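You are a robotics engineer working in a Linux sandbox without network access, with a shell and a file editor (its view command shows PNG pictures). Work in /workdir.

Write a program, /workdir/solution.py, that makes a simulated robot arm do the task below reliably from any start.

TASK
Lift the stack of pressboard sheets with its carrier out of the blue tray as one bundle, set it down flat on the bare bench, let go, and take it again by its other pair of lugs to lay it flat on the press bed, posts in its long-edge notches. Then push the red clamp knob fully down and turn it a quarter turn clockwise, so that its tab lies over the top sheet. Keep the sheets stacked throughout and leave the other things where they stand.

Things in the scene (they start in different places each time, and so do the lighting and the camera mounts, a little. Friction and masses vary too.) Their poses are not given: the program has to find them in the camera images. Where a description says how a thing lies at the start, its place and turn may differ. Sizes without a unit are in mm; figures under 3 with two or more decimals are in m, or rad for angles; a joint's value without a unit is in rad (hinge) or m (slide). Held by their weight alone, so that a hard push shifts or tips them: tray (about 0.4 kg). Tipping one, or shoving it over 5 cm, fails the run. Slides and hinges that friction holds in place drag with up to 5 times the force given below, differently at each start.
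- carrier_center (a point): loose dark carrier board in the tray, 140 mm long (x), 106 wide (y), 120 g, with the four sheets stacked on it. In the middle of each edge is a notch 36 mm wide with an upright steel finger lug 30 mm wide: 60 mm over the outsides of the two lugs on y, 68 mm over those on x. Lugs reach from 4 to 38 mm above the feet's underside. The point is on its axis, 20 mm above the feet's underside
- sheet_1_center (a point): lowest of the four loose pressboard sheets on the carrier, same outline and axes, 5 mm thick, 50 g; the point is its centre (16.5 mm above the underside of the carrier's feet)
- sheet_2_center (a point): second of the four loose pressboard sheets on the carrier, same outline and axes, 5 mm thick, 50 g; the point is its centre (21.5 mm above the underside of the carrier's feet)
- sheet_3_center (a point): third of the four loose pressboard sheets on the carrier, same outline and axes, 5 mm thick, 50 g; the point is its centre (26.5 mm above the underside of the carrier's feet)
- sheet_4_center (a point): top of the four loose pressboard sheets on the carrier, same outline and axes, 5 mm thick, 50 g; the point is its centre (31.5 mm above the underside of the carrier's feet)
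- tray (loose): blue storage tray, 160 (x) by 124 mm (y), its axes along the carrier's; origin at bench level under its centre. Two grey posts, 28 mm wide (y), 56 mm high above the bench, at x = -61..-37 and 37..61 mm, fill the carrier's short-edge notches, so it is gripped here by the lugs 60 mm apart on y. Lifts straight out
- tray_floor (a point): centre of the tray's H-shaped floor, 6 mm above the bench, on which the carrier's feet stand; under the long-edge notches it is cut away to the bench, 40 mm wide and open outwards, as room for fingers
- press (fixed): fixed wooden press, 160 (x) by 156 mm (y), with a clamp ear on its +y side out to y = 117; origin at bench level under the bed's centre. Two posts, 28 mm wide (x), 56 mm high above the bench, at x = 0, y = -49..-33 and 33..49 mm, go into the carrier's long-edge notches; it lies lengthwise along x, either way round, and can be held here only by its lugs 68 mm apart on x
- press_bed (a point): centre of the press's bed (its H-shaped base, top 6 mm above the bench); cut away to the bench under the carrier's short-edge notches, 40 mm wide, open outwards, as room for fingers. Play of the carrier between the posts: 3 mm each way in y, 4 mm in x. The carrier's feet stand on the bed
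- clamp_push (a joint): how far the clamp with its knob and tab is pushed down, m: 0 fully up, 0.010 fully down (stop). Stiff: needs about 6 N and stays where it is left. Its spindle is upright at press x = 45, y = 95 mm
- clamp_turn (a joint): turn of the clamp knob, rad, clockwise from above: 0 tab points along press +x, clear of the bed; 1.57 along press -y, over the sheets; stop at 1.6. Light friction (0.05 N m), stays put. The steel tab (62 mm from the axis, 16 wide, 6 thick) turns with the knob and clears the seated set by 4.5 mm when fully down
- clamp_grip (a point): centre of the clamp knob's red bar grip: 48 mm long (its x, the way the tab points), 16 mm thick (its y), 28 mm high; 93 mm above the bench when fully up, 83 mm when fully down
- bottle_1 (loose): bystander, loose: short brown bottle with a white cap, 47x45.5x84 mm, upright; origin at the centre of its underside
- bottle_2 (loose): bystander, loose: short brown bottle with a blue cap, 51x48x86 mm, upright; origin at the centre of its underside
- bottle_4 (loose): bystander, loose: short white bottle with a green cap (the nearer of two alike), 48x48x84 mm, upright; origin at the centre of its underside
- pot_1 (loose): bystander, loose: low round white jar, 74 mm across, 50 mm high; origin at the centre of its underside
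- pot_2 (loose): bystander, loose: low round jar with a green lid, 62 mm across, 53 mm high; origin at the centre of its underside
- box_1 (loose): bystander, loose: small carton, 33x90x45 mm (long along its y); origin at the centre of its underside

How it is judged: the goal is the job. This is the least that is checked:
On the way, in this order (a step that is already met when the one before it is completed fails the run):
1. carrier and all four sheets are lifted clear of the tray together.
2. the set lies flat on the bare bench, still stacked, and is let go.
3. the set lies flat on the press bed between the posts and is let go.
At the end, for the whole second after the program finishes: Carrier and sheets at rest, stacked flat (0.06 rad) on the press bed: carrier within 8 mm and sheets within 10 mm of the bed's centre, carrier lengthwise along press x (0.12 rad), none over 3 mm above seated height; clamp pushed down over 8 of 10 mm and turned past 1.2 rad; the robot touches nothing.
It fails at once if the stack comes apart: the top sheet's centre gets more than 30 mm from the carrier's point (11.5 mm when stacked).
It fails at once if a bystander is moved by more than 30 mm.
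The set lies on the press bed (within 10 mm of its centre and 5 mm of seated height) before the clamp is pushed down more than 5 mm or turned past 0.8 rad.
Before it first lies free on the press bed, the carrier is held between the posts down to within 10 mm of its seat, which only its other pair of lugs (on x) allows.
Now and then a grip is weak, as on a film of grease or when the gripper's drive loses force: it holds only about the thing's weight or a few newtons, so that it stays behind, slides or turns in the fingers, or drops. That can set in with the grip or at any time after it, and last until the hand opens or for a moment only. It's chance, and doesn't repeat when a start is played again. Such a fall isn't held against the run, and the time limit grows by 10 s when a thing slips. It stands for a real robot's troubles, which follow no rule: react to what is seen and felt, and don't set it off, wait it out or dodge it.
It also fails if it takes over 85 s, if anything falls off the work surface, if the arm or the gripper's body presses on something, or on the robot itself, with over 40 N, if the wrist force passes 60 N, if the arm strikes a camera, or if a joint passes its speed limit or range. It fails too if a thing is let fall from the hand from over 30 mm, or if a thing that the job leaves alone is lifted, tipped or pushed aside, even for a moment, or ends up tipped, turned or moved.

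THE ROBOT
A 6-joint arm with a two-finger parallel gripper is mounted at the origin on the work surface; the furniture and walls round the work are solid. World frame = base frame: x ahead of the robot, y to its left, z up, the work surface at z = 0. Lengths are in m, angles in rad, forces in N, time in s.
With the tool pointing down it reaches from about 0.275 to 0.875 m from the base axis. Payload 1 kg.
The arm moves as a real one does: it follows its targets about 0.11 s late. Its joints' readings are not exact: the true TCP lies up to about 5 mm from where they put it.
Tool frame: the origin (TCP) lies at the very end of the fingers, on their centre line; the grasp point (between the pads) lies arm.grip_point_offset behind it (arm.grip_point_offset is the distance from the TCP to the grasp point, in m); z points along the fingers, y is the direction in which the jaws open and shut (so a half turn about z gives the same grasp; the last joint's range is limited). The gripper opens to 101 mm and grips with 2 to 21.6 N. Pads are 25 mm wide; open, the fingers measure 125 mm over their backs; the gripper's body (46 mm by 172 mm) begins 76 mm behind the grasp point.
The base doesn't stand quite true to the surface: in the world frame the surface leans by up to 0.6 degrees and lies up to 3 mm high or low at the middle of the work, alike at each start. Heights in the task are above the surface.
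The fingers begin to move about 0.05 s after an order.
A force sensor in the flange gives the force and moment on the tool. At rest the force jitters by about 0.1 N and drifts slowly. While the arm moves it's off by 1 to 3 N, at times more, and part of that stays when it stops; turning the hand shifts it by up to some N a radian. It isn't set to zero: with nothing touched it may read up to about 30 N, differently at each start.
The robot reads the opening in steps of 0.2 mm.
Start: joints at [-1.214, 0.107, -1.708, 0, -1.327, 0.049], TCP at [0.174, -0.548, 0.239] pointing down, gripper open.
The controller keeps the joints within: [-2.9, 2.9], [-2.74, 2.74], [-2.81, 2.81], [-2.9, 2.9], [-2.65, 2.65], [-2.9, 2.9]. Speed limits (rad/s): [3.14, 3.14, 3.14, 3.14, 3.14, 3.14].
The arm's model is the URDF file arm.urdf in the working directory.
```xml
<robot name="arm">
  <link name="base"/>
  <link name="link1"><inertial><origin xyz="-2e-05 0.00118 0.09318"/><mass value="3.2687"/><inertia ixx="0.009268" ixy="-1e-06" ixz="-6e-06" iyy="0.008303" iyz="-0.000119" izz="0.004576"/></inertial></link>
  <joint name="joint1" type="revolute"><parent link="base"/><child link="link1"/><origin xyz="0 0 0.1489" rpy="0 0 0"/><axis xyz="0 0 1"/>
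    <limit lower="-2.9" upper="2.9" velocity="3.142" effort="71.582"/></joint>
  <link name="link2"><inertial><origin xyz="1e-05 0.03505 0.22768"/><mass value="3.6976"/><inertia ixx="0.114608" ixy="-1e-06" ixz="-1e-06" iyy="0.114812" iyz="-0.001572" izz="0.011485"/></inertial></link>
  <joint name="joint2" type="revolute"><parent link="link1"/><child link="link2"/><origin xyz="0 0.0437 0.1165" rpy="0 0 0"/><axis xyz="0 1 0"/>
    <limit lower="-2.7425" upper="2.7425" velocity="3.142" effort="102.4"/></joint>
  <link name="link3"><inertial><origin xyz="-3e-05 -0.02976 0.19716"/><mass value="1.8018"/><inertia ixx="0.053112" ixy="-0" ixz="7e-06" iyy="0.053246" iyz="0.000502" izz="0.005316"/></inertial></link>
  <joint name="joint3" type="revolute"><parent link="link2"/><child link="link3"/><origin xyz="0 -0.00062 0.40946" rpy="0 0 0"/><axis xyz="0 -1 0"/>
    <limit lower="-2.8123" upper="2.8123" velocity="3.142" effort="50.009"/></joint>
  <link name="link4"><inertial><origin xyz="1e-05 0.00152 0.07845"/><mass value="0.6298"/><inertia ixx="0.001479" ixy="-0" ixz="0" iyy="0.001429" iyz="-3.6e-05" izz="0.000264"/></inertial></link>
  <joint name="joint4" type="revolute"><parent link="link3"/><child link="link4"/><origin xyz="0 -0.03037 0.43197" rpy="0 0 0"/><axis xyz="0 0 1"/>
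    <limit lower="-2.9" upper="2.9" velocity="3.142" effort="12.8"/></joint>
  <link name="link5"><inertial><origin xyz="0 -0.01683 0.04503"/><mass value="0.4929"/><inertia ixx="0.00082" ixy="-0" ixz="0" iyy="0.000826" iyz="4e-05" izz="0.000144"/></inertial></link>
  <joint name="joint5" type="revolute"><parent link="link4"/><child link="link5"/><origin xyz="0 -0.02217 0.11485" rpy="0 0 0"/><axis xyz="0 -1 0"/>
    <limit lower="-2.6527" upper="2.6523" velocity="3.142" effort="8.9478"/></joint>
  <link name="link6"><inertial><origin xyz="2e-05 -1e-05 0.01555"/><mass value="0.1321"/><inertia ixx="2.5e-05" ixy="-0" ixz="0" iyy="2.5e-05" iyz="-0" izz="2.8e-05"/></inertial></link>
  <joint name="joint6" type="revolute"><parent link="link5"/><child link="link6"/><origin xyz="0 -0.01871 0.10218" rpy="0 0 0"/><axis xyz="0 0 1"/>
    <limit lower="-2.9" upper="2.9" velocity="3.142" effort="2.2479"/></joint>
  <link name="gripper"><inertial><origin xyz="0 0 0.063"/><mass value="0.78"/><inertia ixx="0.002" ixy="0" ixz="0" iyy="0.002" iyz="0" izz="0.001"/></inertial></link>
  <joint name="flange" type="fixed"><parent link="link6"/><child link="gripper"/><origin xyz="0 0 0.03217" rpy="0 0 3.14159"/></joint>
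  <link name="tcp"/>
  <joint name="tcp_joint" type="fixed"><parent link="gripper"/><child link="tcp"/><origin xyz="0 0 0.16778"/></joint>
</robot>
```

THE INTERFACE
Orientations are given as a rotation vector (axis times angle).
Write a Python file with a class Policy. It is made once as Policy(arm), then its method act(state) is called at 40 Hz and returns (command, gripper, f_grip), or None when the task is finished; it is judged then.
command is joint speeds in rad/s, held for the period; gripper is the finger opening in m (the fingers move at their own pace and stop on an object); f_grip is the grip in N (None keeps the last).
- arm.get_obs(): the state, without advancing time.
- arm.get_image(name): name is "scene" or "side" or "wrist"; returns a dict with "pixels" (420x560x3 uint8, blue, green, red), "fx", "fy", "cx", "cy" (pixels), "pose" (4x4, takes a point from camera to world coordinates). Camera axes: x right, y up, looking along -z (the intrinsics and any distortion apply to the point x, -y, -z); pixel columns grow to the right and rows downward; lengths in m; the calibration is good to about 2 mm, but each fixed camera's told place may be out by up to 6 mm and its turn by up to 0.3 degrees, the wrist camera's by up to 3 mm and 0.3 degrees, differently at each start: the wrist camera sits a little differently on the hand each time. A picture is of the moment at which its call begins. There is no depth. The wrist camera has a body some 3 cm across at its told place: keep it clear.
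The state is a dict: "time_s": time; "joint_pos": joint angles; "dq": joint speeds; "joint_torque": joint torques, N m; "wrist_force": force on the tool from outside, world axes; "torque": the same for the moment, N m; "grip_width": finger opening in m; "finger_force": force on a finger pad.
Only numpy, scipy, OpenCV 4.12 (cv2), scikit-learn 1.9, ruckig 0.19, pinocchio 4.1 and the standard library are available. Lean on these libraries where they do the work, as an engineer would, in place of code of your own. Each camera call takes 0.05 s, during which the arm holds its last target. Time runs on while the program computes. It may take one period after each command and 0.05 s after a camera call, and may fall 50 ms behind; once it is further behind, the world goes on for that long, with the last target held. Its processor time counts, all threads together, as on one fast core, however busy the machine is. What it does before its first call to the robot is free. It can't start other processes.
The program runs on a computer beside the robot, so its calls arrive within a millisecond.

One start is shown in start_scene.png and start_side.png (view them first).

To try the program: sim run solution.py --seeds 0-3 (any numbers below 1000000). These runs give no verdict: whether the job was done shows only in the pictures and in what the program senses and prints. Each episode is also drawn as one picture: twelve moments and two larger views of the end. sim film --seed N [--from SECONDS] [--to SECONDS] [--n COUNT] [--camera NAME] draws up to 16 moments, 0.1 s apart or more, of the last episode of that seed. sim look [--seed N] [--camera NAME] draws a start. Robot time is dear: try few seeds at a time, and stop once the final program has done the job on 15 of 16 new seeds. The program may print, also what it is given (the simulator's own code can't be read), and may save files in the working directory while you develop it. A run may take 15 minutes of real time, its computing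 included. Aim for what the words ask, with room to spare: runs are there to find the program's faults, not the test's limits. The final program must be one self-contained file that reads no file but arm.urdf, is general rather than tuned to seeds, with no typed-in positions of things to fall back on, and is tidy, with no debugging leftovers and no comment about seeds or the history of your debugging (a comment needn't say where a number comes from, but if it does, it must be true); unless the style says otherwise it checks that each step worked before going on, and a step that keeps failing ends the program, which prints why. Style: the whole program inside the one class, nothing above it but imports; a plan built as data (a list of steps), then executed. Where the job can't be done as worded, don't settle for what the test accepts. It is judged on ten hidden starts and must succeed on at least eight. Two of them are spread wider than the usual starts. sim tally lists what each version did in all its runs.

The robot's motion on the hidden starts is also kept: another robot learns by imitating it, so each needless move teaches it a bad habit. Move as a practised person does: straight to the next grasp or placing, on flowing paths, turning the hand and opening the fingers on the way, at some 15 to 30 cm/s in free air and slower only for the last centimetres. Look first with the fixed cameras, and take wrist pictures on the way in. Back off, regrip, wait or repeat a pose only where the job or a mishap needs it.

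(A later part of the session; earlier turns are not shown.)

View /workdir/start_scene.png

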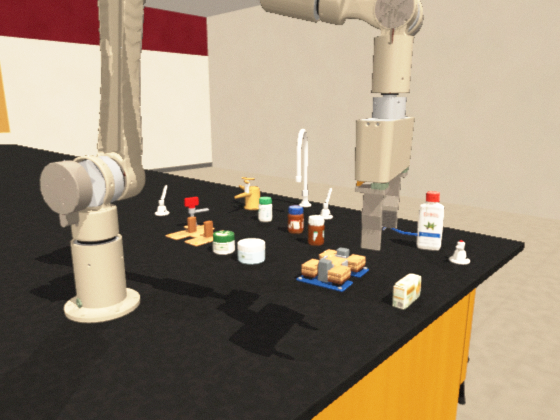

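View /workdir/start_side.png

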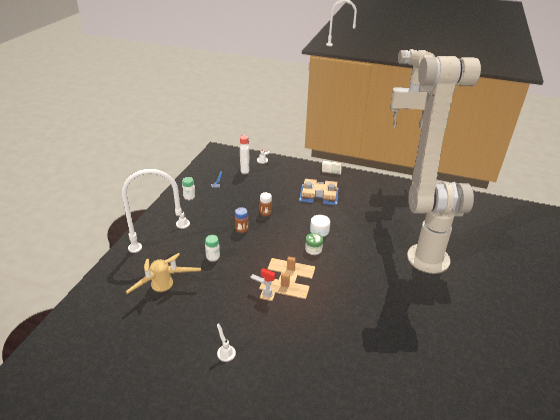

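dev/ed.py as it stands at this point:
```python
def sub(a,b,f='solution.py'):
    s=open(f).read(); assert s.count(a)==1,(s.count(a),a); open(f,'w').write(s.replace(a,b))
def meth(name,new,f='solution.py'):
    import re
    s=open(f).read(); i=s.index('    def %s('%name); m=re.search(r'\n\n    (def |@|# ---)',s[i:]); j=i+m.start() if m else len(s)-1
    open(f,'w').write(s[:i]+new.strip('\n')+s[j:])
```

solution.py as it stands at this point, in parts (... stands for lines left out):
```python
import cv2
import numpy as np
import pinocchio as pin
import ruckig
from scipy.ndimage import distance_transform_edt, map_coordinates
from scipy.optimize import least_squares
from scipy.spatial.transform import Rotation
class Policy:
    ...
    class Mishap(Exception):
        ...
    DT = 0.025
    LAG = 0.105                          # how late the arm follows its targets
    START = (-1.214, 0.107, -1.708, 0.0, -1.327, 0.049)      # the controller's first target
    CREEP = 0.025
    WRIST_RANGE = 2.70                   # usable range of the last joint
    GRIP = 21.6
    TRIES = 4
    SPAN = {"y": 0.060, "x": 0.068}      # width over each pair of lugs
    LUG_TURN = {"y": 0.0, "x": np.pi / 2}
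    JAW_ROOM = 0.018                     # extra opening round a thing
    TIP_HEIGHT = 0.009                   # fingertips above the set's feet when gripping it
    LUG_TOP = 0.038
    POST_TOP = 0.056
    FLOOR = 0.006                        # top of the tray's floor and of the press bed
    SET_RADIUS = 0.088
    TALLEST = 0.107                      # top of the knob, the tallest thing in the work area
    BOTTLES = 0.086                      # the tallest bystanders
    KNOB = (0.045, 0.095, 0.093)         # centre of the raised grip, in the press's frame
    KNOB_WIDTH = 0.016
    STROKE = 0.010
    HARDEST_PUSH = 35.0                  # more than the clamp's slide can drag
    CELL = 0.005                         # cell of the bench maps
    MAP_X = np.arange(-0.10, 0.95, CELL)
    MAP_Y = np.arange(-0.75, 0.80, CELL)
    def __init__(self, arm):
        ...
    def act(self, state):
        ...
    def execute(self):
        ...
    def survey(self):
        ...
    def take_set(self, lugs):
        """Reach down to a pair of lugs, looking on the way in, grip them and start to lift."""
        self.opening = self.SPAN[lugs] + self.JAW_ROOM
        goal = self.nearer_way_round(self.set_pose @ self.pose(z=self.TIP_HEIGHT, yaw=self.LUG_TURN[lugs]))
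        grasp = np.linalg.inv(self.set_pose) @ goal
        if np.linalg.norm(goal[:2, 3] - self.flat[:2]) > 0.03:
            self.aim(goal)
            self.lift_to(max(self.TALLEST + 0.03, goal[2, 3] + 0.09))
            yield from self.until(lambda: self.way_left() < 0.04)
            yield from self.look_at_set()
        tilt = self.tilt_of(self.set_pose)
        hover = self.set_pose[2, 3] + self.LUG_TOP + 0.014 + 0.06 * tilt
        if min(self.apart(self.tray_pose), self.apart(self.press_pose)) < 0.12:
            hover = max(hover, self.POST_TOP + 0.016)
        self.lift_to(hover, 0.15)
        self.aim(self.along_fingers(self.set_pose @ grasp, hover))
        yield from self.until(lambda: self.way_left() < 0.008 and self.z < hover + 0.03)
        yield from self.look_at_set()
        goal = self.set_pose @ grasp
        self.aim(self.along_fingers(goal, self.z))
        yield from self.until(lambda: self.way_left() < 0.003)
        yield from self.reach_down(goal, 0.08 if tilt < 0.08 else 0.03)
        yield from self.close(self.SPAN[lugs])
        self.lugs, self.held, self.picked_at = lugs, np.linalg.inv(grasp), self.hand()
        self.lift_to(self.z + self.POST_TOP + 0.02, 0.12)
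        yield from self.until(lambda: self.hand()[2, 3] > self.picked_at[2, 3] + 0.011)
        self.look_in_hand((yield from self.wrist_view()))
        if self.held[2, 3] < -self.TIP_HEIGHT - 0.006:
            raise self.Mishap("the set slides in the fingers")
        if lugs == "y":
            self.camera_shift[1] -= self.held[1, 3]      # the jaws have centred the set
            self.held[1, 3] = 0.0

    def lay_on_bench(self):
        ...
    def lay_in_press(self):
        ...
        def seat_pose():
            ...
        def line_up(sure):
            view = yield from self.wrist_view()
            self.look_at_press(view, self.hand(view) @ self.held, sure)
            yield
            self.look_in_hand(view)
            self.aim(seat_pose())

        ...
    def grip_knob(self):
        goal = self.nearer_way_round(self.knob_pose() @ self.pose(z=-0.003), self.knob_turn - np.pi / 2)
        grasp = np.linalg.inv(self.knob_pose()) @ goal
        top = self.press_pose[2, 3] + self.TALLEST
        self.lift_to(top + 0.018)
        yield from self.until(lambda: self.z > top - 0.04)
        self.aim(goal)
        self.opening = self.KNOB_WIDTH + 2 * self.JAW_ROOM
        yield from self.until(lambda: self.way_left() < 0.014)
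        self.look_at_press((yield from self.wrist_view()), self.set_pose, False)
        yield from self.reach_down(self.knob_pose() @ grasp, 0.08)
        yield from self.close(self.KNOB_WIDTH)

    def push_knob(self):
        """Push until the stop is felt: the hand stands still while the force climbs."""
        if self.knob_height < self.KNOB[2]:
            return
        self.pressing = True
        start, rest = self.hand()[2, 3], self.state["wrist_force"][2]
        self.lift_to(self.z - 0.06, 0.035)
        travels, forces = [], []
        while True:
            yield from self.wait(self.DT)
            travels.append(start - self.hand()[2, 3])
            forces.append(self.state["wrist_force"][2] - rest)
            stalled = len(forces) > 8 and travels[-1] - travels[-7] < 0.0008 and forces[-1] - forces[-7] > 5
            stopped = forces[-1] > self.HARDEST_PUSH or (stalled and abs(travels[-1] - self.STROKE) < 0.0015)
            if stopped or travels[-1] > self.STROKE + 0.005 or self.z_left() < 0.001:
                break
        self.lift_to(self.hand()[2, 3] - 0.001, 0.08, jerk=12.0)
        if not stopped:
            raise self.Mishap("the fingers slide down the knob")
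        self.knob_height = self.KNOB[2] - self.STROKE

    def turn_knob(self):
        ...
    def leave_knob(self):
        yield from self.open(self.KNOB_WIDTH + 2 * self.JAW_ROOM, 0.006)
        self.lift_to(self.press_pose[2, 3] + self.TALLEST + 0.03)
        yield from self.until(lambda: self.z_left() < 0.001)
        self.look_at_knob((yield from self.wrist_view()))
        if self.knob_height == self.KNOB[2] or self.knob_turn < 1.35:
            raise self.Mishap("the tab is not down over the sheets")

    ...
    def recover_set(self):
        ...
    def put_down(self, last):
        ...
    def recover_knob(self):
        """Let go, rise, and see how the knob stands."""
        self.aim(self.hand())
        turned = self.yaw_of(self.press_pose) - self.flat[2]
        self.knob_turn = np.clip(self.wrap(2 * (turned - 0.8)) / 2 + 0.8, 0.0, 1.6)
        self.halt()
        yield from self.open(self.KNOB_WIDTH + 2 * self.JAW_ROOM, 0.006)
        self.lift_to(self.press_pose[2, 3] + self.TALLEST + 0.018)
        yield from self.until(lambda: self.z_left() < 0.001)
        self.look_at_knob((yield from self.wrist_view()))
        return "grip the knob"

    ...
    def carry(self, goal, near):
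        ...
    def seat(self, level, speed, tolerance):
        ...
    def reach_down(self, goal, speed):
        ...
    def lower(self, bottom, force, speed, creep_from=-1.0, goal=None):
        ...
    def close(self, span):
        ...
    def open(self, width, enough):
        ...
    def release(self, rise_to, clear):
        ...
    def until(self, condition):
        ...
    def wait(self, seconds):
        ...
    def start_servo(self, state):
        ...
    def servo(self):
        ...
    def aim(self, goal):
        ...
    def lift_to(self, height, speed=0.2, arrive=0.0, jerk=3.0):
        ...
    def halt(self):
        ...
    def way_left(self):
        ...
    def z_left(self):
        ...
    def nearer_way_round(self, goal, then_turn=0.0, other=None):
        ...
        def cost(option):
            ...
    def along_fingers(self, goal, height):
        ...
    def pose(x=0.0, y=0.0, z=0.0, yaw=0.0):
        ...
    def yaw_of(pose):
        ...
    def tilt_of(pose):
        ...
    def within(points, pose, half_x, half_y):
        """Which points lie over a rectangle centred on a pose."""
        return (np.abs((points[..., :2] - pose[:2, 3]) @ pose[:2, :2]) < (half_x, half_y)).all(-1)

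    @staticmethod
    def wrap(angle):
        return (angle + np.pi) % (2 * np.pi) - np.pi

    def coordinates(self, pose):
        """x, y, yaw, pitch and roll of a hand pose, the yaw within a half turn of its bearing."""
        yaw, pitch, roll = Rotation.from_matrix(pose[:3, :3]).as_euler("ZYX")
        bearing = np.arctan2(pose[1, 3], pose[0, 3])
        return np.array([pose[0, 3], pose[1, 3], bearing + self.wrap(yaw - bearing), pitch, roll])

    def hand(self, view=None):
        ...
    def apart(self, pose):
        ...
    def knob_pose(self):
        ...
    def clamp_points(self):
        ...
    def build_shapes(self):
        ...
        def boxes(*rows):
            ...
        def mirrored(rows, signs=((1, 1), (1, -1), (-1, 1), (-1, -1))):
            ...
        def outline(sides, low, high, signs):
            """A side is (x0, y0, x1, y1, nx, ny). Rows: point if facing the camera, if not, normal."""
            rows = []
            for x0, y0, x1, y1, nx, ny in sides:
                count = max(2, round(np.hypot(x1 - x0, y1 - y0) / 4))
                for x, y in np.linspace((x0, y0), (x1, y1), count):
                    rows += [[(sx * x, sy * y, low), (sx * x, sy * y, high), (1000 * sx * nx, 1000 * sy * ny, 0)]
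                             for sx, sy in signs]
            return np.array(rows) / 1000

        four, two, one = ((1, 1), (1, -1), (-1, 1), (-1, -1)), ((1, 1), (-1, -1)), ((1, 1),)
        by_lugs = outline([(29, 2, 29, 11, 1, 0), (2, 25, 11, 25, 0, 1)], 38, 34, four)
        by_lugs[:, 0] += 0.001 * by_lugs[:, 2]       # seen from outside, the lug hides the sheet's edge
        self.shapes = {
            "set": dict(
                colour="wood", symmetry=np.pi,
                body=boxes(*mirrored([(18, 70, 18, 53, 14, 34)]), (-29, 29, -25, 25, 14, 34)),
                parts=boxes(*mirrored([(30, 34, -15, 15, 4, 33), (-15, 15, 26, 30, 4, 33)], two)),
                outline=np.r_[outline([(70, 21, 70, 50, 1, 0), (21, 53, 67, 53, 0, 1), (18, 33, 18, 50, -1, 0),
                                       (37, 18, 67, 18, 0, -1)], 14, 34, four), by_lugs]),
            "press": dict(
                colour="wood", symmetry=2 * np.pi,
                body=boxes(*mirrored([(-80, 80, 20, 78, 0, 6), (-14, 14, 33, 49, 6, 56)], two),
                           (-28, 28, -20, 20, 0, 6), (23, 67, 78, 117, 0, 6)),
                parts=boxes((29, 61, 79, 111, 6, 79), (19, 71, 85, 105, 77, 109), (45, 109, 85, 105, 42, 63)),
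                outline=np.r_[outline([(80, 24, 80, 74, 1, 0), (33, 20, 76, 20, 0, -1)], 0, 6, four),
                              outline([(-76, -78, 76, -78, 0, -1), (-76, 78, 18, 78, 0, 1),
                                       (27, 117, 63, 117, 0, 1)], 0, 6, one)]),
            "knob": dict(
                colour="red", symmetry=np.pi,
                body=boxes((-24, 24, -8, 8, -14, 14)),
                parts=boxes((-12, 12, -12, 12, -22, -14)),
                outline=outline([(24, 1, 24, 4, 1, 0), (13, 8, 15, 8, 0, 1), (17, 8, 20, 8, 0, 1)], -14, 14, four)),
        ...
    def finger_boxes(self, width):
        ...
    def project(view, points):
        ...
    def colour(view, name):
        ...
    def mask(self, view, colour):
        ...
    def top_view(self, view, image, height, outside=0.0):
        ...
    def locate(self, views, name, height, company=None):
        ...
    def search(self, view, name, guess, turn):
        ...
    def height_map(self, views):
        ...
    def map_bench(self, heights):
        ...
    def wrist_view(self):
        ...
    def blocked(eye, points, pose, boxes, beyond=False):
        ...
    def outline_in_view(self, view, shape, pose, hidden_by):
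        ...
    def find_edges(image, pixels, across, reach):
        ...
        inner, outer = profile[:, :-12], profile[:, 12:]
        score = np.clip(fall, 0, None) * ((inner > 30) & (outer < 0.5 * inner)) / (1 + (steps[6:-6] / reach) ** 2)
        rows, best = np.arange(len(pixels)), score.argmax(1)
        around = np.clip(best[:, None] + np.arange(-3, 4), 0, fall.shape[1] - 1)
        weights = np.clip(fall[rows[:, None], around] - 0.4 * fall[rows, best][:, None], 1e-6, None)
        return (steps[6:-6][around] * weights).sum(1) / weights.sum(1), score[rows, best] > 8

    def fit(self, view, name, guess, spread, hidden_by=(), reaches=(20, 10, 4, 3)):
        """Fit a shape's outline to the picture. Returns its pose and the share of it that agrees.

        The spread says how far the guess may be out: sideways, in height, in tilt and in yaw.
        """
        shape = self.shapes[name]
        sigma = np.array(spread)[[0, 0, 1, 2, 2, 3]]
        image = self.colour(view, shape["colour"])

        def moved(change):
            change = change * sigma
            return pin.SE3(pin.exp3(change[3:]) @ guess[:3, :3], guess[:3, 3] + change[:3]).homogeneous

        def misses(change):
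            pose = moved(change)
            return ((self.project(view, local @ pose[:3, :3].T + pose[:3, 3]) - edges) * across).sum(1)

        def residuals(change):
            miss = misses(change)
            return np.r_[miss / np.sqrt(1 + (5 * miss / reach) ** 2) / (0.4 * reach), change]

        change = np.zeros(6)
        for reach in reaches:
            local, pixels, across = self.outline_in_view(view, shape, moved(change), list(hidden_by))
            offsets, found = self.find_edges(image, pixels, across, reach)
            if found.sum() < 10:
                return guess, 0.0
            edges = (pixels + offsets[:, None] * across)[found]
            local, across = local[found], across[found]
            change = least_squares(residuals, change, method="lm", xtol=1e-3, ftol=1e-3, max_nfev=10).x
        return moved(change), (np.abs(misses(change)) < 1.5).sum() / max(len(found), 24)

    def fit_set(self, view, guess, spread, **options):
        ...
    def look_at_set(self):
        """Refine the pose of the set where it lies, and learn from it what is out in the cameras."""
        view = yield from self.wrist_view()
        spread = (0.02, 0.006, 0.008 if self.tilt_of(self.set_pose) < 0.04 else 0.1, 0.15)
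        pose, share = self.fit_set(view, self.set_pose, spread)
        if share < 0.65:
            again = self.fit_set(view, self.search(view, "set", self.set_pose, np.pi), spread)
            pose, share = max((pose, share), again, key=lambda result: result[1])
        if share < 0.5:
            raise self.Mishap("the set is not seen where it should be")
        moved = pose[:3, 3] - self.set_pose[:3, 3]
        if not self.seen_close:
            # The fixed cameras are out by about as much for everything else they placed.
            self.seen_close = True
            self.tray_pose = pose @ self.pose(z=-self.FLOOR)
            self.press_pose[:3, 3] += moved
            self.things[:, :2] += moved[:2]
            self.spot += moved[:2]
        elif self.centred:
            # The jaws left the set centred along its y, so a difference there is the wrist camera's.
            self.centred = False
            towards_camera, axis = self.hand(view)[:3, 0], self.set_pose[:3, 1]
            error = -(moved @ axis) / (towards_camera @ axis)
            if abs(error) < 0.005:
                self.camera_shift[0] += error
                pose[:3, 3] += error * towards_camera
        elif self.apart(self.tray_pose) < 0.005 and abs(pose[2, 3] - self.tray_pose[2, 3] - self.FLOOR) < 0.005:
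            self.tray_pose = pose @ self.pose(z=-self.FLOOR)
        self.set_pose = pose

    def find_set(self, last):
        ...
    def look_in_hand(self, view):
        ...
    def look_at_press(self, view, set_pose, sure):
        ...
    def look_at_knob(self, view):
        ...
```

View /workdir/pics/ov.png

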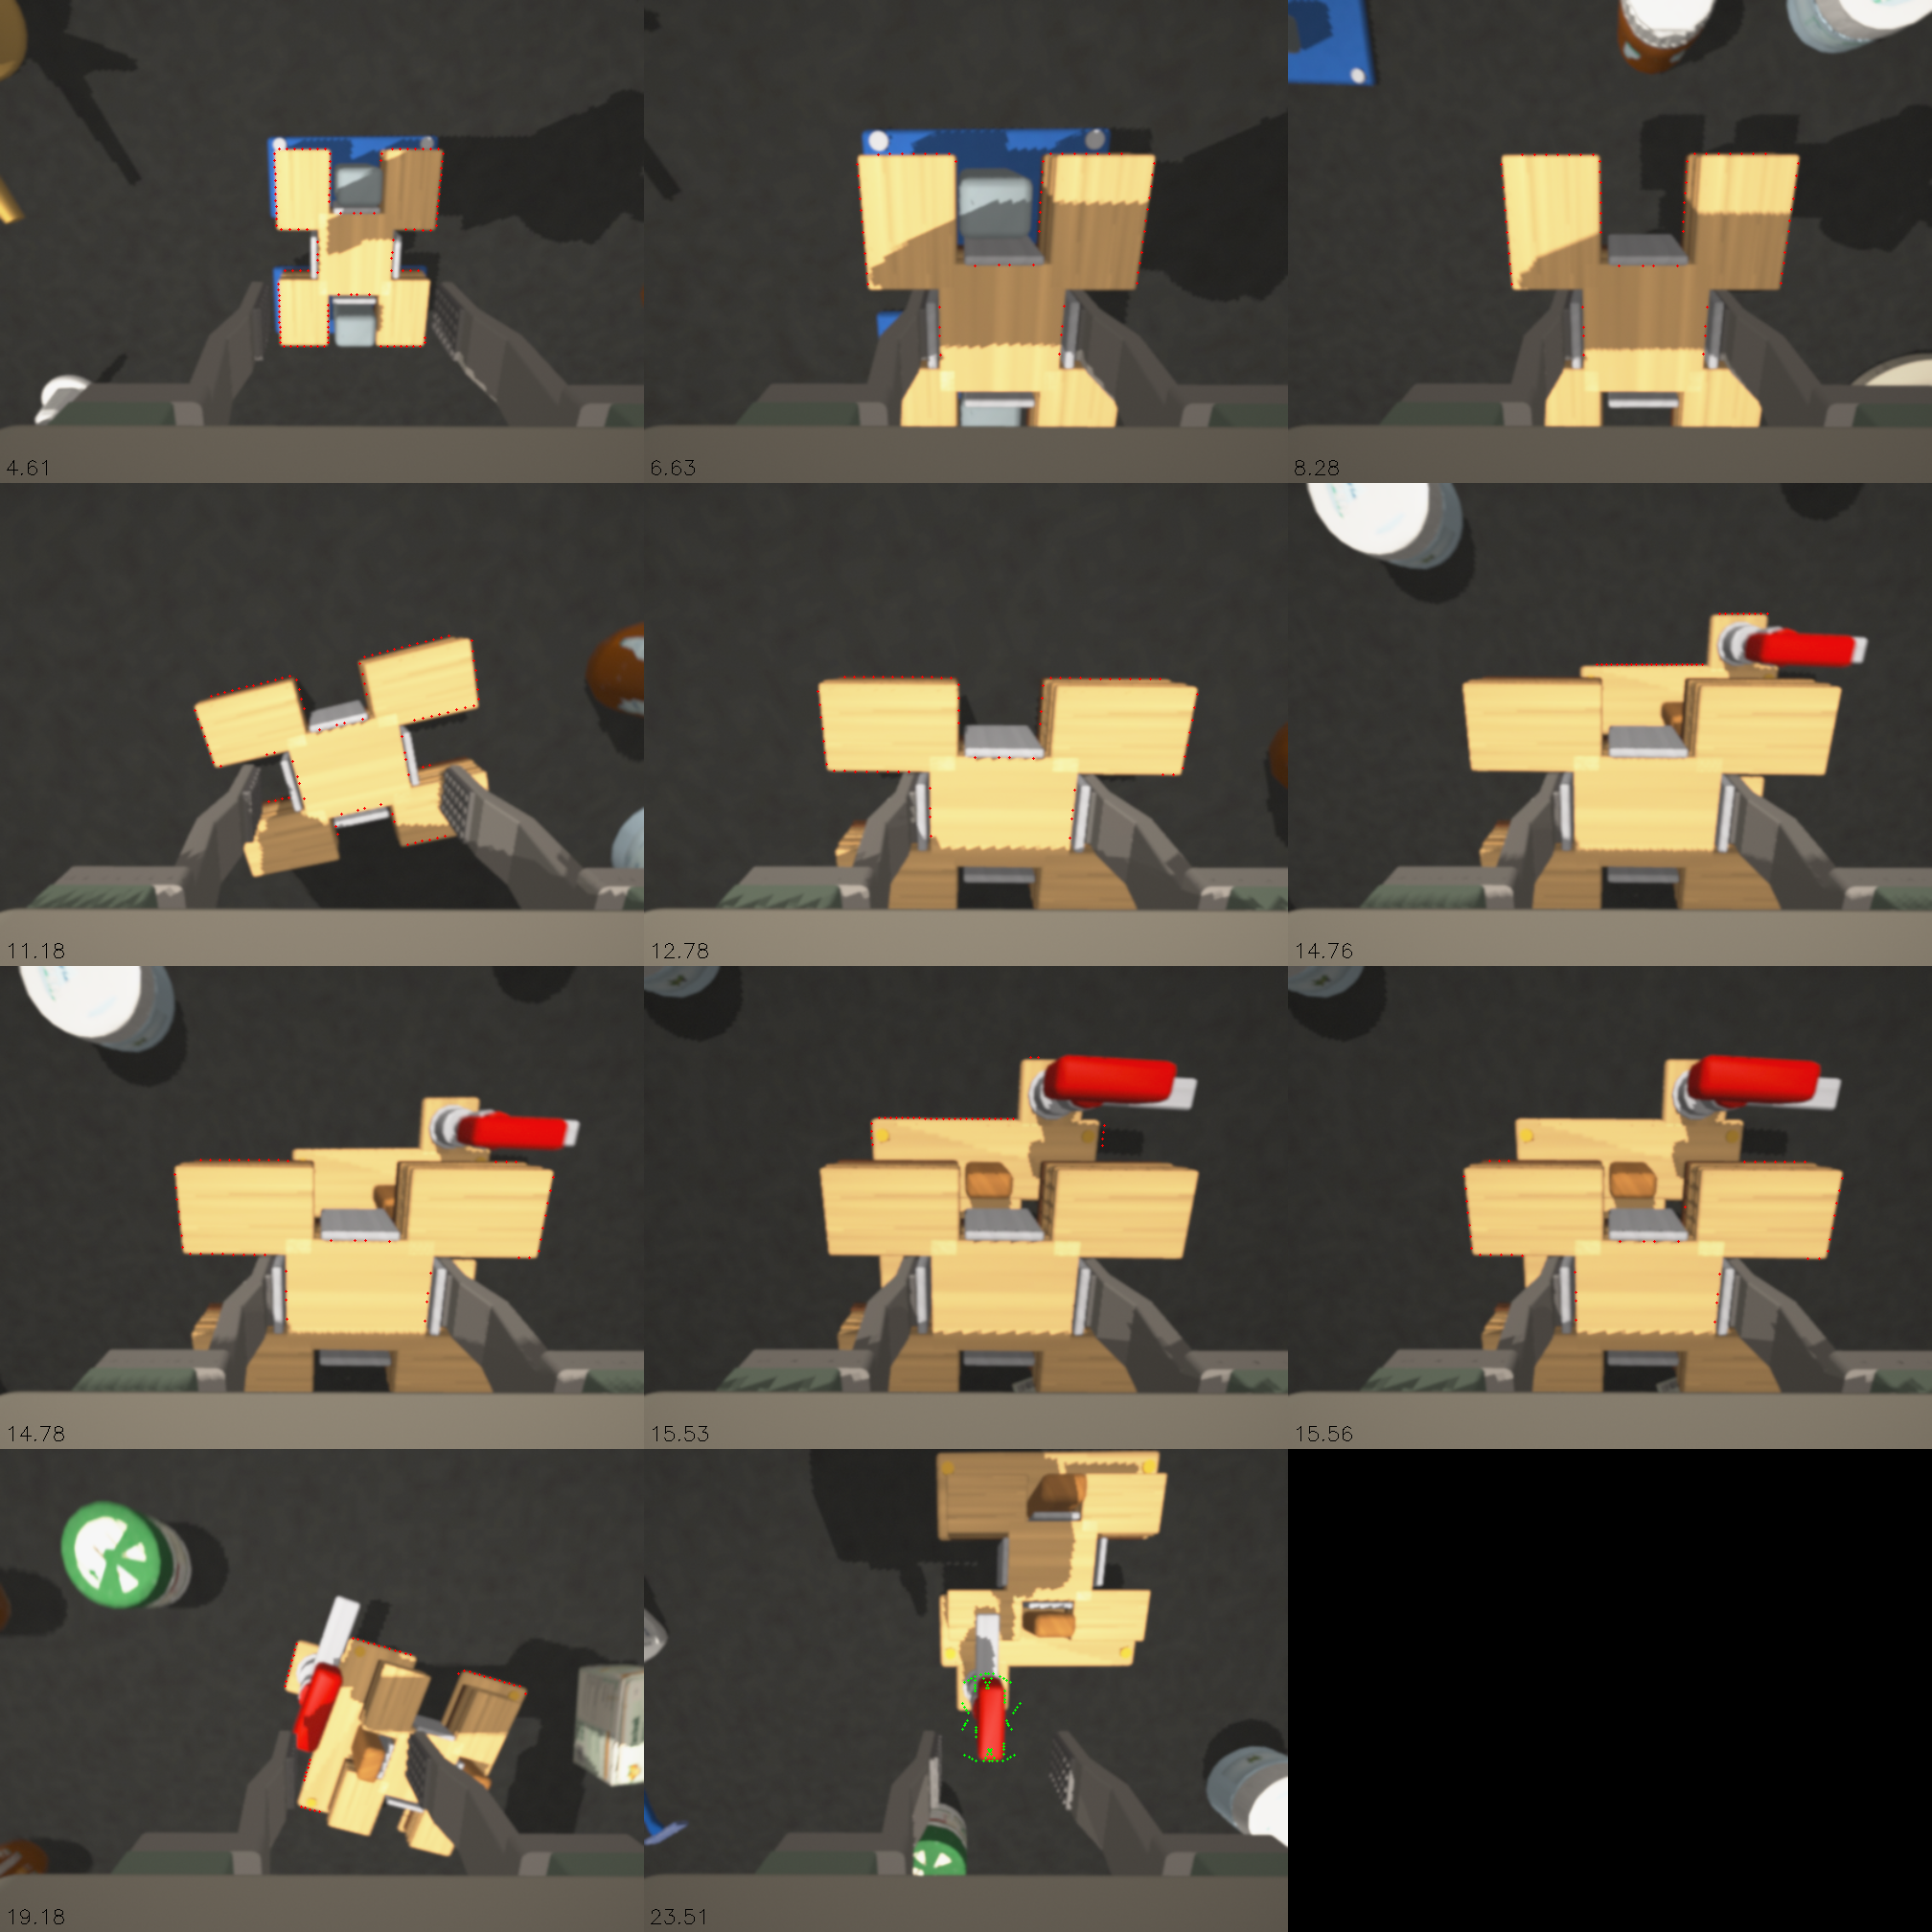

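```bash
cd /workdir; cat > dev/t5.py <<'E'
import sys,pickle,glob,cv2,numpy as np,time
sys.path.insert(0,'.')
np.set_printoptions(precision=1,suppress=True,linewidth=160)
src=open('solution.py').read()
F=[f for x in sorted(glob.glob('data/run_*_195*.pkl')) for f in pickle.load(open(x,'rb'))[1] if 'joint_pos' in f['view'] and f['name']!='knob' and f['q']>0]
old='miss / np.sqrt(1 + (5 * miss / reach) ** 2) / (0.4 * reach)'
for new in (old,'miss / np.sqrt(1 + (3 * miss / reach) ** 2) / (0.15 * reach)','miss / np.sqrt(1 + (2 * miss / reach) ** 2) / (0.15 * reach)','miss / np.sqrt(1 + (2 * miss / reach) ** 2) / (0.25 * reach)','miss / np.sqrt(1 + np.abs(3 * miss / reach)) / (0.15 * reach)'):
    g={};exec(src.replace(old,new),g);P=g['Policy'](None);rng=np.random.default_rng(0);res={'set':[],'press':[]};t=time.process_time()
    for f in F:
        R=[P.fit(f['view'],f['name'],P.pose(*rng.uniform(-1,1,3)*[.01,.01,.005])@f['T']@P.pose(yaw=rng.uniform(-.04,.04)),f['spread'],f['hb']) for _ in range(12)]
        X=np.array([T[:3,3] for T,q in R])*1000;e=np.linalg.norm((X-np.median(X,0))[:,:2],axis=1)
        res[f['name']].append((e.max(),np.ptp(X[:,2]),min(q for T,q in R)))
    print(new,(time.process_time()-t)/len(F)/12)
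    for k,v in res.items(): v=np.array(v);print(k,v[:,0],'\n  z',v[:,1],'\n  q',v[:,2])
E
OMP_NUM_THREADS=1 python dev/t5.py
```

```text
miss / np.sqrt(1 + (5 * miss / reach) ** 2) / (0.4 * reach) 0.023066066698924734
set [ 0.   0.  12.4  9.9  0.  10.2 10.3  9.5  0.   0.  11.4 12.6  0.3 12.8 12.1 10.7  0.1  0.  11.5 11.3  0.   0.1 11.  13. ] 
  z [0.1 0.1 4.4 1.8 0.1 1.8 7.7 9.4 0.1 0.1 0.5 2.3 2.5 3.8 4.4 3.5 0.4 0.1 1.4 1.1 0.1 0.3 6.1 8.9] 
  q [0.9 1.  0.  0.3 0.9 0.2 0.2 0.3 1.  1.  0.3 0.1 0.8 0.3 0.  0.  1.  1.  0.2 0.2 0.9 0.9 0.3 0.2]
press [ 0.   0.2 10.3  0.2 12.4  4.5  0.3] 
  z [ 0.5  1.7  4.8  3.7  7.4 10.1  4.5] 
  q [1.  0.9 0.6 0.9 0.  0.8 0.9]
miss / np.sqrt(1 + (3 * miss / reach) ** 2) / (0.15 * reach) 0.022054235091397853
set [ 0.   0.   0.1  0.4  0.   0.5  1.1  1.   0.   0.   0.1 12.4  0.  12.7 12.   0.1  0.   0.   0.2  0.   0.   0.   0.   5. ] 
  z [0.  0.  0.1 0.3 0.  0.7 1.  1.  0.  0.  0.1 0.8 0.  2.4 3.2 0.3 0.  0.  0.1 0.  0.  0.1 0.1 3. ] 
  q [0.9 1.  1.  0.9 0.9 0.9 0.9 0.9 1.  1.  1.  0.3 0.9 0.4 0.5 1.  1.  1.  1.  1.  1.  0.9 0.9 0.5]
press [ 0.   0.   0.   0.  12.4  0.   0. ] 
  z [0.1 0.1 0.2 0.1 8.  0.1 0.1] 
  q [1. 1. 1. 1. 0. 1. 1.]
miss / np.sqrt(1 + (2 * miss / reach) ** 2) / (0.15 * reach) 0.01995102202419355
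set [ 0.   0.   0.   0.4  0.   0.5  1.   1.   0.   0.   0.  12.4  0.   0.  12.1  0.   0.   0.   0.2  0.   0.   0.   0.  11.8] 
  z [0.  0.  0.  0.5 0.  0.8 1.  0.9 0.  0.  0.  0.8 0.  0.  3.2 0.1 0.  0.  0.2 0.  0.  0.  0.1 3. ] 
  q [0.9 0.9 1.  0.9 0.9 0.9 0.9 0.9 1.  1.  1.  0.3 1.  1.  0.5 1.  1.  1.  1.  1.  0.9 1.  1.  0.5]
press [ 0.   0.   0.   0.  12.4  0.   0. ] 
  z [0.1 0.1 0.2 0.1 8.5 0.1 0.1] 
  q [1. 1. 1. 1. 0. 1. 1.]
miss / np.sqrt(1 + (2 * miss / reach) ** 2) / (0.25 * reach) 0.01991121682526881
set [ 0.   0.   0.3  0.1  0.   0.5  1.1  0.8  0.   0.   0.1 12.4  0.  12.7 12.1  0.1  0.   0.   0.2  0.1  0.   0.   0.   5. ] 
  z [0.  0.  0.7 0.1 0.  0.8 1.  0.9 0.  0.  0.1 0.5 0.  0.4 2.7 0.1 0.  0.  0.2 0.1 0.  0.1 0.2 2.6] 
  q [0.9 1.  1.  0.9 0.9 0.9 0.9 0.9 1.  1.  1.  0.3 1.  0.4 0.5 1.  1.  1.  1.  1.  1.  1.  1.  0.5]
press [ 0.   0.   0.   0.  12.4  0.   0. ] 
  z [0.2 0.2 0.3 0.2 7.9 0.3 0.3] 
  q [1. 1. 1. 1. 0. 1. 1.]
miss / np.sqrt(1 + np.abs(3 * miss / reach)) / (0.15 * reach) 0.019464804438172032
set [ 0.   0.   0.3  0.5  0.   0.5  0.8  0.4  0.   0.   0.  12.4  0.   0.  12.   1.5  0.   0.   0.2  0.   0.   0.   0.   0.1] 
  z [0.  0.  0.7 0.6 0.  0.8 0.9 0.7 0.  0.  0.  0.7 0.  0.  3.1 0.8 0.  0.  0.2 0.1 0.  0.  0.1 0.6] 
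  q [0.9 1.  1.  0.9 0.9 0.9 0.9 0.9 1.  1.  1.  0.3 1.  1.  0.4 0.9 1.  1.  1.  1.  1.  1.  1.  1. ]
press [ 0.   0.   0.   0.  12.4  0.   0. ] 
  z [0.1 0.1 0.2 0.1 8.2 0.2 0.1] 
  q [1. 1. 1. 1. 0. 1. 1.]
```

```bash
cd /workdir; cat > /tmp/e.py <<'E'
import sys;sys.path.insert(0,'dev');from ed import *
sub('(5 * miss / reach) ** 2) / (0.4 * reach)','(2 * miss / reach) ** 2) / (0.15 * reach)')
sub('reaches=(20, 10, 4, 3)','reaches=(24, 12, 5, 2.5)')
sub('''        self.look_at_press((yield from self.wrist_view()), self.set_pose, False)
        yield from self.reach_down(self.knob_pose() @ grasp, 0.08)
''','''        view = yield from self.wrist_view()
        self.look_at_press(view, self.set_pose, False)
        yield
        self.look_at_knob(view, False)
        yield from self.reach_down(self.knob_pose() @ grasp, 0.08)
''')
sub('''        self.look_at_knob((yield from self.wrist_view()))
        if self.knob_height''','''        self.look_at_knob((yield from self.wrist_view()), True)
        if self.knob_height''')
sub('''        self.look_at_knob((yield from self.wrist_view()))
        return''','''        self.look_at_knob((yield from self.wrist_view()), False)
        return''')
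meth('look_at_knob','''
    def look_at_knob(self, view, sure):
        """See how far the knob is turned and whether it is down; if sure, it has to be seen."""
        for turn in (0.0, -0.35, 0.35, -0.7, 0.7):
            pose, share = self.fit(view, "knob", self.knob_pose() @ self.pose(yaw=turn), (0.001, 0.008, 0.002, 0.3),
                                   reaches=(12, 6, 3))
            if share > 0.5:
                seen = np.linalg.inv(self.press_pose) @ pose
                self.knob_turn = self.quarter_turn(-self.yaw_of(seen))
                if seen[2, 3] > self.KNOB[2] - 0.65 * self.STROKE:
                    self.knob_height = self.KNOB[2]
                return
        if sure:
            raise self.Mishap("the knob is not seen where it should be")
''')
sub('''        turned = self.yaw_of(self.press_pose) - self.flat[2]
        self.knob_turn = np.clip(self.wrap(2 * (turned - 0.8)) / 2 + 0.8, 0.0, 1.6)
''','''        self.knob_turn = self.quarter_turn(self.yaw_of(self.press_pose) - self.flat[2])
''')
sub('''    def coordinates(''','''    def quarter_turn(self, angle):
        """The knob's turn that puts its bar, either way round, nearest to an angle."""
        return np.clip(self.wrap(2 * (angle - 0.8)) / 2 + 0.8, 0.0, 1.6)

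    def coordinates(''')
sub('(stalled and abs(travels[-1] - self.STROKE) < 0.0015)','(stalled and 0.65 < travels[-1] / self.STROKE < 1.15)')
sub('''        self.lift_to(self.hand()[2, 3] - 0.001, 0.08, jerk=12.0)
''','''        self.rise.current_velocity = [0.0]
        self.lift_to(self.hand()[2, 3] - 0.001, 0.08, jerk=20.0)
''')
sub('self.lift_to(self.z - 0.06, 0.035)','self.lift_to(self.z - 0.06, 0.03)')
sub('self.POST_TOP + 0.02, 0.12)','self.POST_TOP + 0.02, 0.12, jerk=1.5)')
sub('''outline=outline([(24, 1, 24, 4, 1, 0), (13, 8, 15, 8, 0, 1), (17, 8, 20, 8, 0, 1)], -14, 14, four)),''','''outline=outline([(23.3, 1, 23.3, 4, 1, 0), (13, 8, 15, 8, 0, 1), (17, 8, 20, 8, 0, 1)], -13.3, 13.3, four)),''')
E
python /tmp/e.py; cat > dev/hook.txt <<'E'

Dbg=Policy
class Policy(Dbg):
    def act(s,st):
        r=super().act(st)
        if r is None: return r
        if not hasattr(s,'ev'): s.ev=[list(e)+[None] for e in EVENTS]
        for e in s.ev:
            step,cond,dur,t0=e
            if t0 is None and s.step.startswith(step) and s.span and eval(cond): e[3]=t0=st['time_s']; s.w0=s.span; print('%.2f INDUCED'%t0,s.hand()[:3,3].round(3))
            if t0 is not None and st['time_s']<t0+dur-.001 and s.opening==0: return r[0],s.w0+.003,r[2]
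        return r
E
cat > dev/runh.sh <<'E'
(cat solution.py dev/wrap.txt dev/hook.txt; echo "EVENTS=$2") > dev/hook_$1.py; sim run dev/hook_$1.py --seeds $1
E
bash dev/runh.sh 5 '[("set it down","0.03<s.way_left()<0.08",.3),("lay it","s.z<0.055 and s.way_left()<.002 and np.linalg.norm(s.flat[:2]-s.press_pose[:2,3])<.01",.3),("push","True",1.0)]'
bash dev/runh.sh 6 '[("take the set by its y","True",.9),("lay it","0.02<s.way_left()<0.03",.3),("turn","True",.8)]'
```

```text
seed 5: ran (17.9 s, 1.6 s of it while the program computed)
  peaks (forces smoothed over 0.04 s; joint_speed as a share of its limit): {'wrist_N': 12.36, 'joint_speed': 0.25}
  printed:
    0.00 == find the tray and the press
    0.03 == take the set by its y lugs
       1.70 set   xyz  453.8 -351.2    4.4 ypr  -16.3  -0.9  -0.7 q 1.00 | in hand xyz   32.9   35.9 -131.1 ypr    8.4  -1.0  -0.8
       2.27 set   xyz  454.0 -350.9    4.9 ypr  -16.1  -0.1  -0.4 q 0.99 | in hand xyz   -0.7   -0.0 -106.5 ypr    0.3  -0.0  -0.3
       4.38 set   xyz  451.6 -349.3   19.3 ypr  -16.2   0.3   1.3 q 0.93 | in hand xyz   -0.1    0.1   -9.8 ypr   -0.2   0.0   1.2
    4.38 == set it down on the bench
    5.30 INDUCED [ 0.464 -0.243  0.085]
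       5.67 set   xyz  480.7 -178.2   78.9 ypr  -18.8   0.0  -5.0 q 0.22 | in hand xyz   10.7   -6.5   -7.2 ypr   -2.9   0.5  -5.0
       5.67 set   xyz  487.9 -175.4   73.6 ypr  -18.3 -13.7   2.4 q 0.23 | in hand xyz   16.8   -1.8  -12.6 ypr   -2.4 -13.3   2.4
       5.67 set   xyz  487.5 -183.5   63.8 ypr  -17.7 -14.2 -10.8 q 0.29 | in hand xyz   18.5   -9.7  -22.4 ypr   -1.7 -13.7 -10.8
       5.67 set   xyz  492.9 -169.6   81.3 ypr  -21.5 -21.9  15.0 q 0.25 | in hand xyz   20.1    5.2   -5.0 ypr   -5.6 -21.4  14.9
       5.67 set   xyz  468.5 -168.0   65.0 ypr  -16.1  22.5   1.2 q 0.00 | in hand xyz   -3.9   -0.0  -21.0 ypr   -0.2  23.0   1.2
       5.67 set   xyz  488.3 -178.7   69.2 ypr  -19.9 -11.1   1.0 q 0.26 | in hand xyz   18.0   -4.9  -17.1 ypr   -4.0 -10.7   1.0
    5.7 s: could not set it down on the bench: the set has shifted in the fingers
    While putting the set down: the grip is lost
       6.86 set   xyz  513.9 -135.4   49.6 ypr  -16.4 -26.5  -6.7 q 0.38 | in hand xyz   35.8   14.9  -73.0 ypr   -0.5 -26.3  -6.7
       6.86 set   xyz  500.4 -165.8   40.0 ypr  -48.4 -14.5  30.1 q 0.16 | in hand xyz   31.2  -18.0  -82.6 ypr  -32.4 -14.3  30.0
       6.86 set   xyz  484.2 -122.8   67.3 ypr  -13.1 -15.1  26.9 q 0.11 | in hand xyz    4.0   18.8  -55.3 ypr    2.9 -14.9  26.9
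       6.86 set   xyz  513.9 -135.3   49.7 ypr  -16.4 -26.5  -6.7 q 0.38 | in hand xyz   35.8   14.9  -73.0 ypr   -0.5 -26.3  -6.7
       6.86 set   xyz  466.9 -151.6   32.2 ypr  -28.3 -12.2  -2.0 q 0.14 | in hand xyz   -4.9  -13.6  -90.3 ypr  -12.3 -12.0  -2.0
       6.86 set   xyz  482.9 -203.4   25.2 ypr  -17.5  -6.0  -6.7 q 0.46 | in hand xyz   24.7  -59.0  -97.4 ypr   -1.5  -5.8  -6.7
       6.86 set   xyz  474.4 -201.1    0.5 ypr  -17.8   0.0  -0.0 q 0.50 | in hand xyz   15.8  -59.1 -122.2 ypr   -1.8   0.2  -0.0
       6.86 set   xyz  560.9 -228.8   -0.1 ypr  -17.4   0.0  -0.0 q 0.22 | in hand xyz  106.6  -62.0 -123.0 ypr   -1.4   0.2   0.0
       6.86 set   xyz  495.5 -133.7    0.3 ypr  -17.7   0.0   0.0 q 0.22 | in hand xyz   17.5   11.4 -122.3 ypr   -1.7   0.2   0.0
       6.86 set   xyz  392.5 -173.9    4.1 ypr  -18.1  -0.0   0.0 q 0.46 | in hand xyz  -70.4  -55.6 -118.2 ypr   -2.1   0.2   0.0
    6.86 == take the set by its y lugs
       7.89 set   xyz  479.4 -204.3   19.3 ypr  -22.1  -0.1  -0.3 q 0.46 | in hand xyz   20.2  -47.4 -112.2 ypr   -5.6  -0.1  -0.4
       7.89 set   xyz  479.4 -204.3   19.3 ypr  -22.1  -0.1  -0.3 q 0.46 | in hand xyz   20.2  -47.4 -112.2 ypr   -5.6  -0.1  -0.4
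    7.9 s: could not take the set by its y lugs: the set is not seen where it should be
       8.32 set   xyz  483.4 -202.4   22.9 ypr  -22.9  -6.8   5.4 q 0.61 | in hand xyz    9.9    1.0 -116.9 ypr   -5.8  -6.9   5.5
       8.32 set   xyz  484.2 -202.4   23.2 ypr  -22.5  -8.8   7.1 q 0.56 | in hand xyz   10.6    1.2 -116.6 ypr   -5.4  -8.8   7.1
       8.32 set   xyz  483.4 -202.4   22.9 ypr  -23.0  -6.7   5.4 q 0.60 | in hand xyz    9.9    1.0 -116.9 ypr   -5.9  -6.8   5.4
       8.32 set   xyz  483.7 -202.4   23.1 ypr  -22.8  -7.5   5.9 q 0.60 | in hand xyz   10.1    1.1 -116.7 ypr   -5.7  -7.6   6.0
       8.32 set   xyz  483.4 -202.4   22.9 ypr  -23.0  -6.7   5.3 q 0.60 | in hand xyz    9.9    1.0 -116.9 ypr   -5.9  -6.7   5.4
       8.32 set   xyz  483.6 -202.4   23.0 ypr  -22.8  -7.3   5.8 q 0.60 | in hand xyz   10.1    1.0 -116.8 ypr   -5.7  -7.4   5.8
    8.32 == take the set by its y lugs
       9.03 set   xyz  483.7 -202.9   21.3 ypr  -22.9  -7.7   8.0 q 0.62 | in hand xyz   -2.6   -3.0 -102.1 ypr   -1.1  -2.2   3.5
       9.03 set   xyz  483.7 -202.9   21.3 ypr  -22.9  -7.7   8.0 q 0.62 | in hand xyz   -2.6   -3.0 -102.1 ypr   -1.1  -2.2   3.5
    10.9 s: could not take the set by its y lugs: the fingers met something on the way down
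       11.81 set   xyz  482.2 -205.2   25.1 ypr  -24.9  -5.6   2.1 q 0.57 | in hand xyz   -7.9   -9.5  -97.9 ypr   -1.8  -0.6  -3.3
       11.81 set   xyz  482.2 -205.2   25.1 ypr  -24.9  -5.6   2.1 q 0.57 | in hand xyz   -8.0   -9.5  -97.9 ypr   -1.8  -0.6  -3.3
       11.81 set   xyz  482.3 -205.2   25.1 ypr  -24.9  -5.6   2.1 q 0.56 | in hand xyz   -8.0   -9.5  -97.9 ypr   -1.8  -0.6  -3.3
       11.81 set   xyz  482.2 -205.2   25.1 ypr  -24.9  -5.6   2.2 q 0.57 | in hand xyz   -8.0   -9.5  -98.0 ypr   -1.9  -0.6  -3.3
       11.81 set   xyz  482.2 -205.2   25.1 ypr  -24.9  -5.6   2.1 q 0.57 | in hand xyz   -8.0   -9.5  -97.9 ypr   -1.8  -0.6  -3.3
       11.81 set   xyz  482.3 -205.2   25.1 ypr  -24.9  -5.6   2.1 q 0.56 | in hand xyz   -8.0   -9.5  -97.9 ypr   -1.8  -0.6  -3.3
    11.81 == take the set by its y lugs
       12.37 set   xyz  483.1 -205.2   24.5 ypr  -24.1  -6.1   2.8 q 0.56 | in hand xyz   -1.8   -1.3  -94.7 ypr   -0.3  -3.8   2.7
       12.37 set   xyz  483.0 -205.2   24.5 ypr  -24.1  -6.0   2.7 q 0.56 | in hand xyz   -1.8   -1.3  -94.7 ypr   -0.3  -3.7   2.6
    14.6 s: could not take the set by its y lugs: the fingers met something on the way down
       15.49 set   xyz  484.0 -208.0   29.9 ypr  -25.9  -9.5  -0.5 q 0.53 | in hand xyz   -4.8   -5.0  -90.3 ypr   -1.5  -4.9  -2.8
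       15.49 set   xyz  484.0 -208.0   29.9 ypr  -25.9  -9.5  -0.5 q 0.53 | in hand xyz   -4.9   -5.0  -90.3 ypr   -1.5  -4.9  -2.8
       15.49 set   xyz  486.9 -207.6   30.4 ypr  -24.9 -11.2   5.1 q 0.46 | in hand xyz   -2.3   -3.5  -90.1 ypr   -0.5  -6.5   2.9
       15.49 set   xyz  484.0 -208.0   29.9 ypr  -25.9  -9.5  -0.5 q 0.53 | in hand xyz   -4.8   -5.0  -90.3 ypr   -1.5  -4.9  -2.8
       15.49 set   xyz  486.8 -207.6   30.4 ypr  -25.0 -11.2   4.9 q 0.47 | in hand xyz   -2.4   -3.5  -90.1 ypr   -0.6  -6.5   2.7
       15.49 set   xyz  486.9 -207.6   30.4 ypr  -24.9 -11.3   5.2 q 0.46 | in hand xyz   -2.3   -3.5  -90.1 ypr   -0.5  -6.6   3.0
       15.49 set   xyz  467.3 -206.6   -2.5 ypr  -28.7  -0.0   0.0 q 0.25 | in hand xyz  -23.2  -11.7 -121.1 ypr   -4.7   4.5  -2.5
       15.49 set   xyz  405.8 -150.7   -0.9 ypr  -59.5  -0.0   0.0 q 0.13 | in hand xyz -101.8   14.3 -114.0 ypr  -35.5   2.6  -4.5
       15.49 set   xyz  396.8 -164.1    0.4 ypr  -19.8  -0.0   0.0 q 0.27 | in hand xyz -104.5   -1.5 -111.8 ypr    4.2   4.9  -1.8
       15.49 set   xyz  446.3 -267.3    0.6 ypr  -17.1   0.0   0.0 q 0.15 | in hand xyz  -17.3  -75.6 -116.1 ypr    7.0   4.9  -1.5
    15.49 == take the set by its y lugs
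       16.47 set   xyz  475.3 -203.1   -5.0 ypr  -17.1   0.5   0.4 q 0.30 | in hand xyz    3.7  -11.9  -94.9 ypr    0.7   0.4   0.3
       16.47 set   xyz  483.0 -205.2   25.5 ypr  -22.7   1.5   0.9 q 0.31 | in hand xyz   11.6  -11.5  -64.4 ypr   -4.9   1.3   0.8
    16.5 s: could not take the set by its y lugs: the set is not seen where it should be
    Giving up: 'take the set by its y lugs' keeps failing: the set is not seen where it should be
    data/run_138416_19731.pkl shift [ 0.  -0.1  0. ]
seed 5 drawn, picture: /workdir/pics/film_24_5.png
1 run
seed 6: ran (32.91 s, 0.53 s of it while the program computed)
  peaks (forces smoothed over 0.04 s; joint_speed as a share of its limit): {'wrist_N': 21.29, 'joint_speed': 0.59}
  printed:
    0.00 == find the tray and the press
    0.03 == take the set by its y lugs
       3.55 set   xyz  538.0  212.7    9.6 ypr   -8.8  -0.9  -0.4 q 1.00 | in hand xyz   16.5   49.0 -125.9 ypr    4.5  -1.1  -0.4
       4.12 set   xyz  538.2  212.8    9.4 ypr   -8.7  -0.8  -0.3 q 0.96 | in hand xyz    0.6   -2.2 -102.5 ypr    0.3  -0.7  -0.4
    5.58 INDUCED [0.539 0.214 0.018]
       6.15 set   xyz  537.5  213.3    9.7 ypr   -9.0   1.2   0.2 q 0.97 | in hand xyz    0.7    0.9  -22.7 ypr   -0.3   1.1   0.3
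    6.2 s: could not take the set by its y lugs: the set slides in the fingers
    While putting the set down: the grip is lost
       7.62 set   xyz  538.2  212.3    9.6 ypr   -8.9  -0.9  -0.4 q 0.98 | in hand xyz   -1.7   -1.8 -113.1 ypr   -0.2  -0.7  -0.5
       7.62 set   xyz  538.3  212.7    9.8 ypr   -8.9  -0.9   0.6 q 0.96 | in hand xyz   -1.6   -1.5 -112.9 ypr   -0.2  -0.7   0.5
    7.62 == take the set by its y lugs
       8.10 set   xyz  538.2  212.5    9.6 ypr   -8.9  -0.7  -0.2 q 0.98 | in hand xyz   -0.5   -0.8 -101.9 ypr   -0.1  -0.6  -0.3
       10.10 set   xyz  535.0  210.5   24.9 ypr   -9.1   1.0   0.2 q 1.00 | in hand xyz    0.9    0.0  -10.7 ypr   -0.2   0.6   0.5
    10.10 == set it down on the bench
       12.00 set   xyz  585.3  -94.0  106.8 ypr   -9.2   0.6   0.9 q 1.00 | in hand xyz    1.0    0.2  -10.6 ypr   -0.3   0.5   1.0
    13.65 == take the set by its x lugs
       14.78 set   xyz  595.4 -123.5    2.5 ypr   -8.6  -0.4   0.0 q 1.00 | in hand xyz    0.3   -0.5  -55.0 ypr   77.0  -0.4   0.0
       16.48 set   xyz  590.7 -121.6   17.5 ypr   -8.6   0.2   0.6 q 1.00 | in hand xyz   -0.1   -0.3   -8.1 ypr   90.0  -0.3   0.6
    16.48 == lay it in the press
    17.83 INDUCED [ 0.527 -0.314  0.139]
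       17.96 press xyz  505.3 -363.7    1.0 ypr   -7.2  -0.4  -0.2 q 1.00 | in hand xyz   39.4  -11.8 -138.4 ypr   90.5  -0.4  -0.1
       17.98 set   xyz  522.1 -325.7  131.2 ypr   -7.7   0.0   0.9 q 1.00 | in hand xyz   -0.3   -0.3   -8.2 ypr   90.1  -0.0   0.9
    18.3 s: could not lay it in the press: the grip is lost
       18.88 set   xyz  504.7 -359.0   30.4 ypr   -8.0  15.0   8.2 q 0.83 | in hand xyz   -5.0   -3.5 -109.8 ypr   89.4  14.8   8.1
       18.88 set   xyz  504.7 -359.0   30.4 ypr   -8.0  15.0   8.2 q 0.83 | in hand xyz   -5.0   -3.5 -109.8 ypr   89.4  14.8   8.1
       18.88 set   xyz  504.7 -359.0   30.4 ypr   -8.0  15.0   8.2 q 0.83 | in hand xyz   -5.0   -3.5 -109.8 ypr   89.4  14.8   8.1
       18.88 set   xyz  504.7 -359.0   30.4 ypr   -8.0  15.0   8.2 q 0.83 | in hand xyz   -5.0   -3.5 -109.8 ypr   89.4  14.8   8.1
       18.88 set   xyz  504.7 -359.0   30.4 ypr   -8.0  15.0   8.2 q 0.83 | in hand xyz   -5.0   -3.5 -109.8 ypr   89.4  14.8   8.1
       18.88 set   xyz  518.5 -366.9   64.4 ypr  -89.4  38.3  12.1 q 0.52 | in hand xyz    1.0   11.1  -75.8 ypr    8.1  38.2  12.3
    18.88 == take the set by its x lugs
       19.51 set   xyz  505.5 -357.6   30.4 ypr   -8.0  14.7  12.0 q 0.84 | in hand xyz   -4.0   -1.6 -102.0 ypr   89.7   9.7   9.1
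       22.86 set   xyz  503.9 -354.6   47.4 ypr   -7.6  12.0  16.4 q 0.88 | in hand xyz   -1.2    0.3   -8.0 ypr   91.0  -2.8   4.0
    22.86 == lay it in the press
       22.96 press xyz  505.9 -364.1    0.8 ypr   -7.2  -0.3  -0.2 q 1.00 | in hand xyz   19.6   17.2  -62.1 ypr   94.0 -14.6 -13.0
       22.98 set   xyz  505.5 -355.0   60.5 ypr   -7.8  11.7  16.3 q 0.89 | in hand xyz   -1.2    0.3   -8.0 ypr   90.8  -3.0   4.1
       23.53 press xyz  505.8 -364.1    0.8 ypr   -7.3  -0.3  -0.2 q 1.00 | in hand xyz    1.2    9.7  -92.2 ypr   92.0  -6.4  -0.2
       23.56 set   xyz  506.7 -361.7   87.1 ypr   -9.5   3.5   6.6 q 0.92 | in hand xyz   -1.0    1.0   -6.3 ypr   89.7  -2.5   6.9
    26.08 == grip the knob
       27.21 press xyz  505.2 -364.0    1.5 ypr   -7.2  -0.2   0.0 q 1.00 | in hand xyz  -17.3  -82.4 -125.3 ypr   15.4   1.6   0.6
       27.23 knob  xyz  560.0 -274.9   89.6 ypr  -15.2  -0.2   0.1 q 0.83 | in hand xyz    1.9   20.8  -37.6 ypr    7.4   1.7   0.4
    28.33 == push the knob down
    29.23 == turn the knob
    29.23 INDUCED [ 0.562 -0.276  0.081]
    30.51 == let go of the knob
       31.51 knob  xyz  561.3 -273.4   80.1 ypr  -89.8   0.0   0.1 q 1.00 | in hand xyz   -2.1   -1.8  -56.1 ypr    7.4   0.1  -0.1
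    The set lies in the press and is clamped.
    data/run_112644_19808.pkl shift [-0.8 -0.   0. ]
seed 6 drawn, picture: /workdir/pics/film_25_6.png
1 run
```

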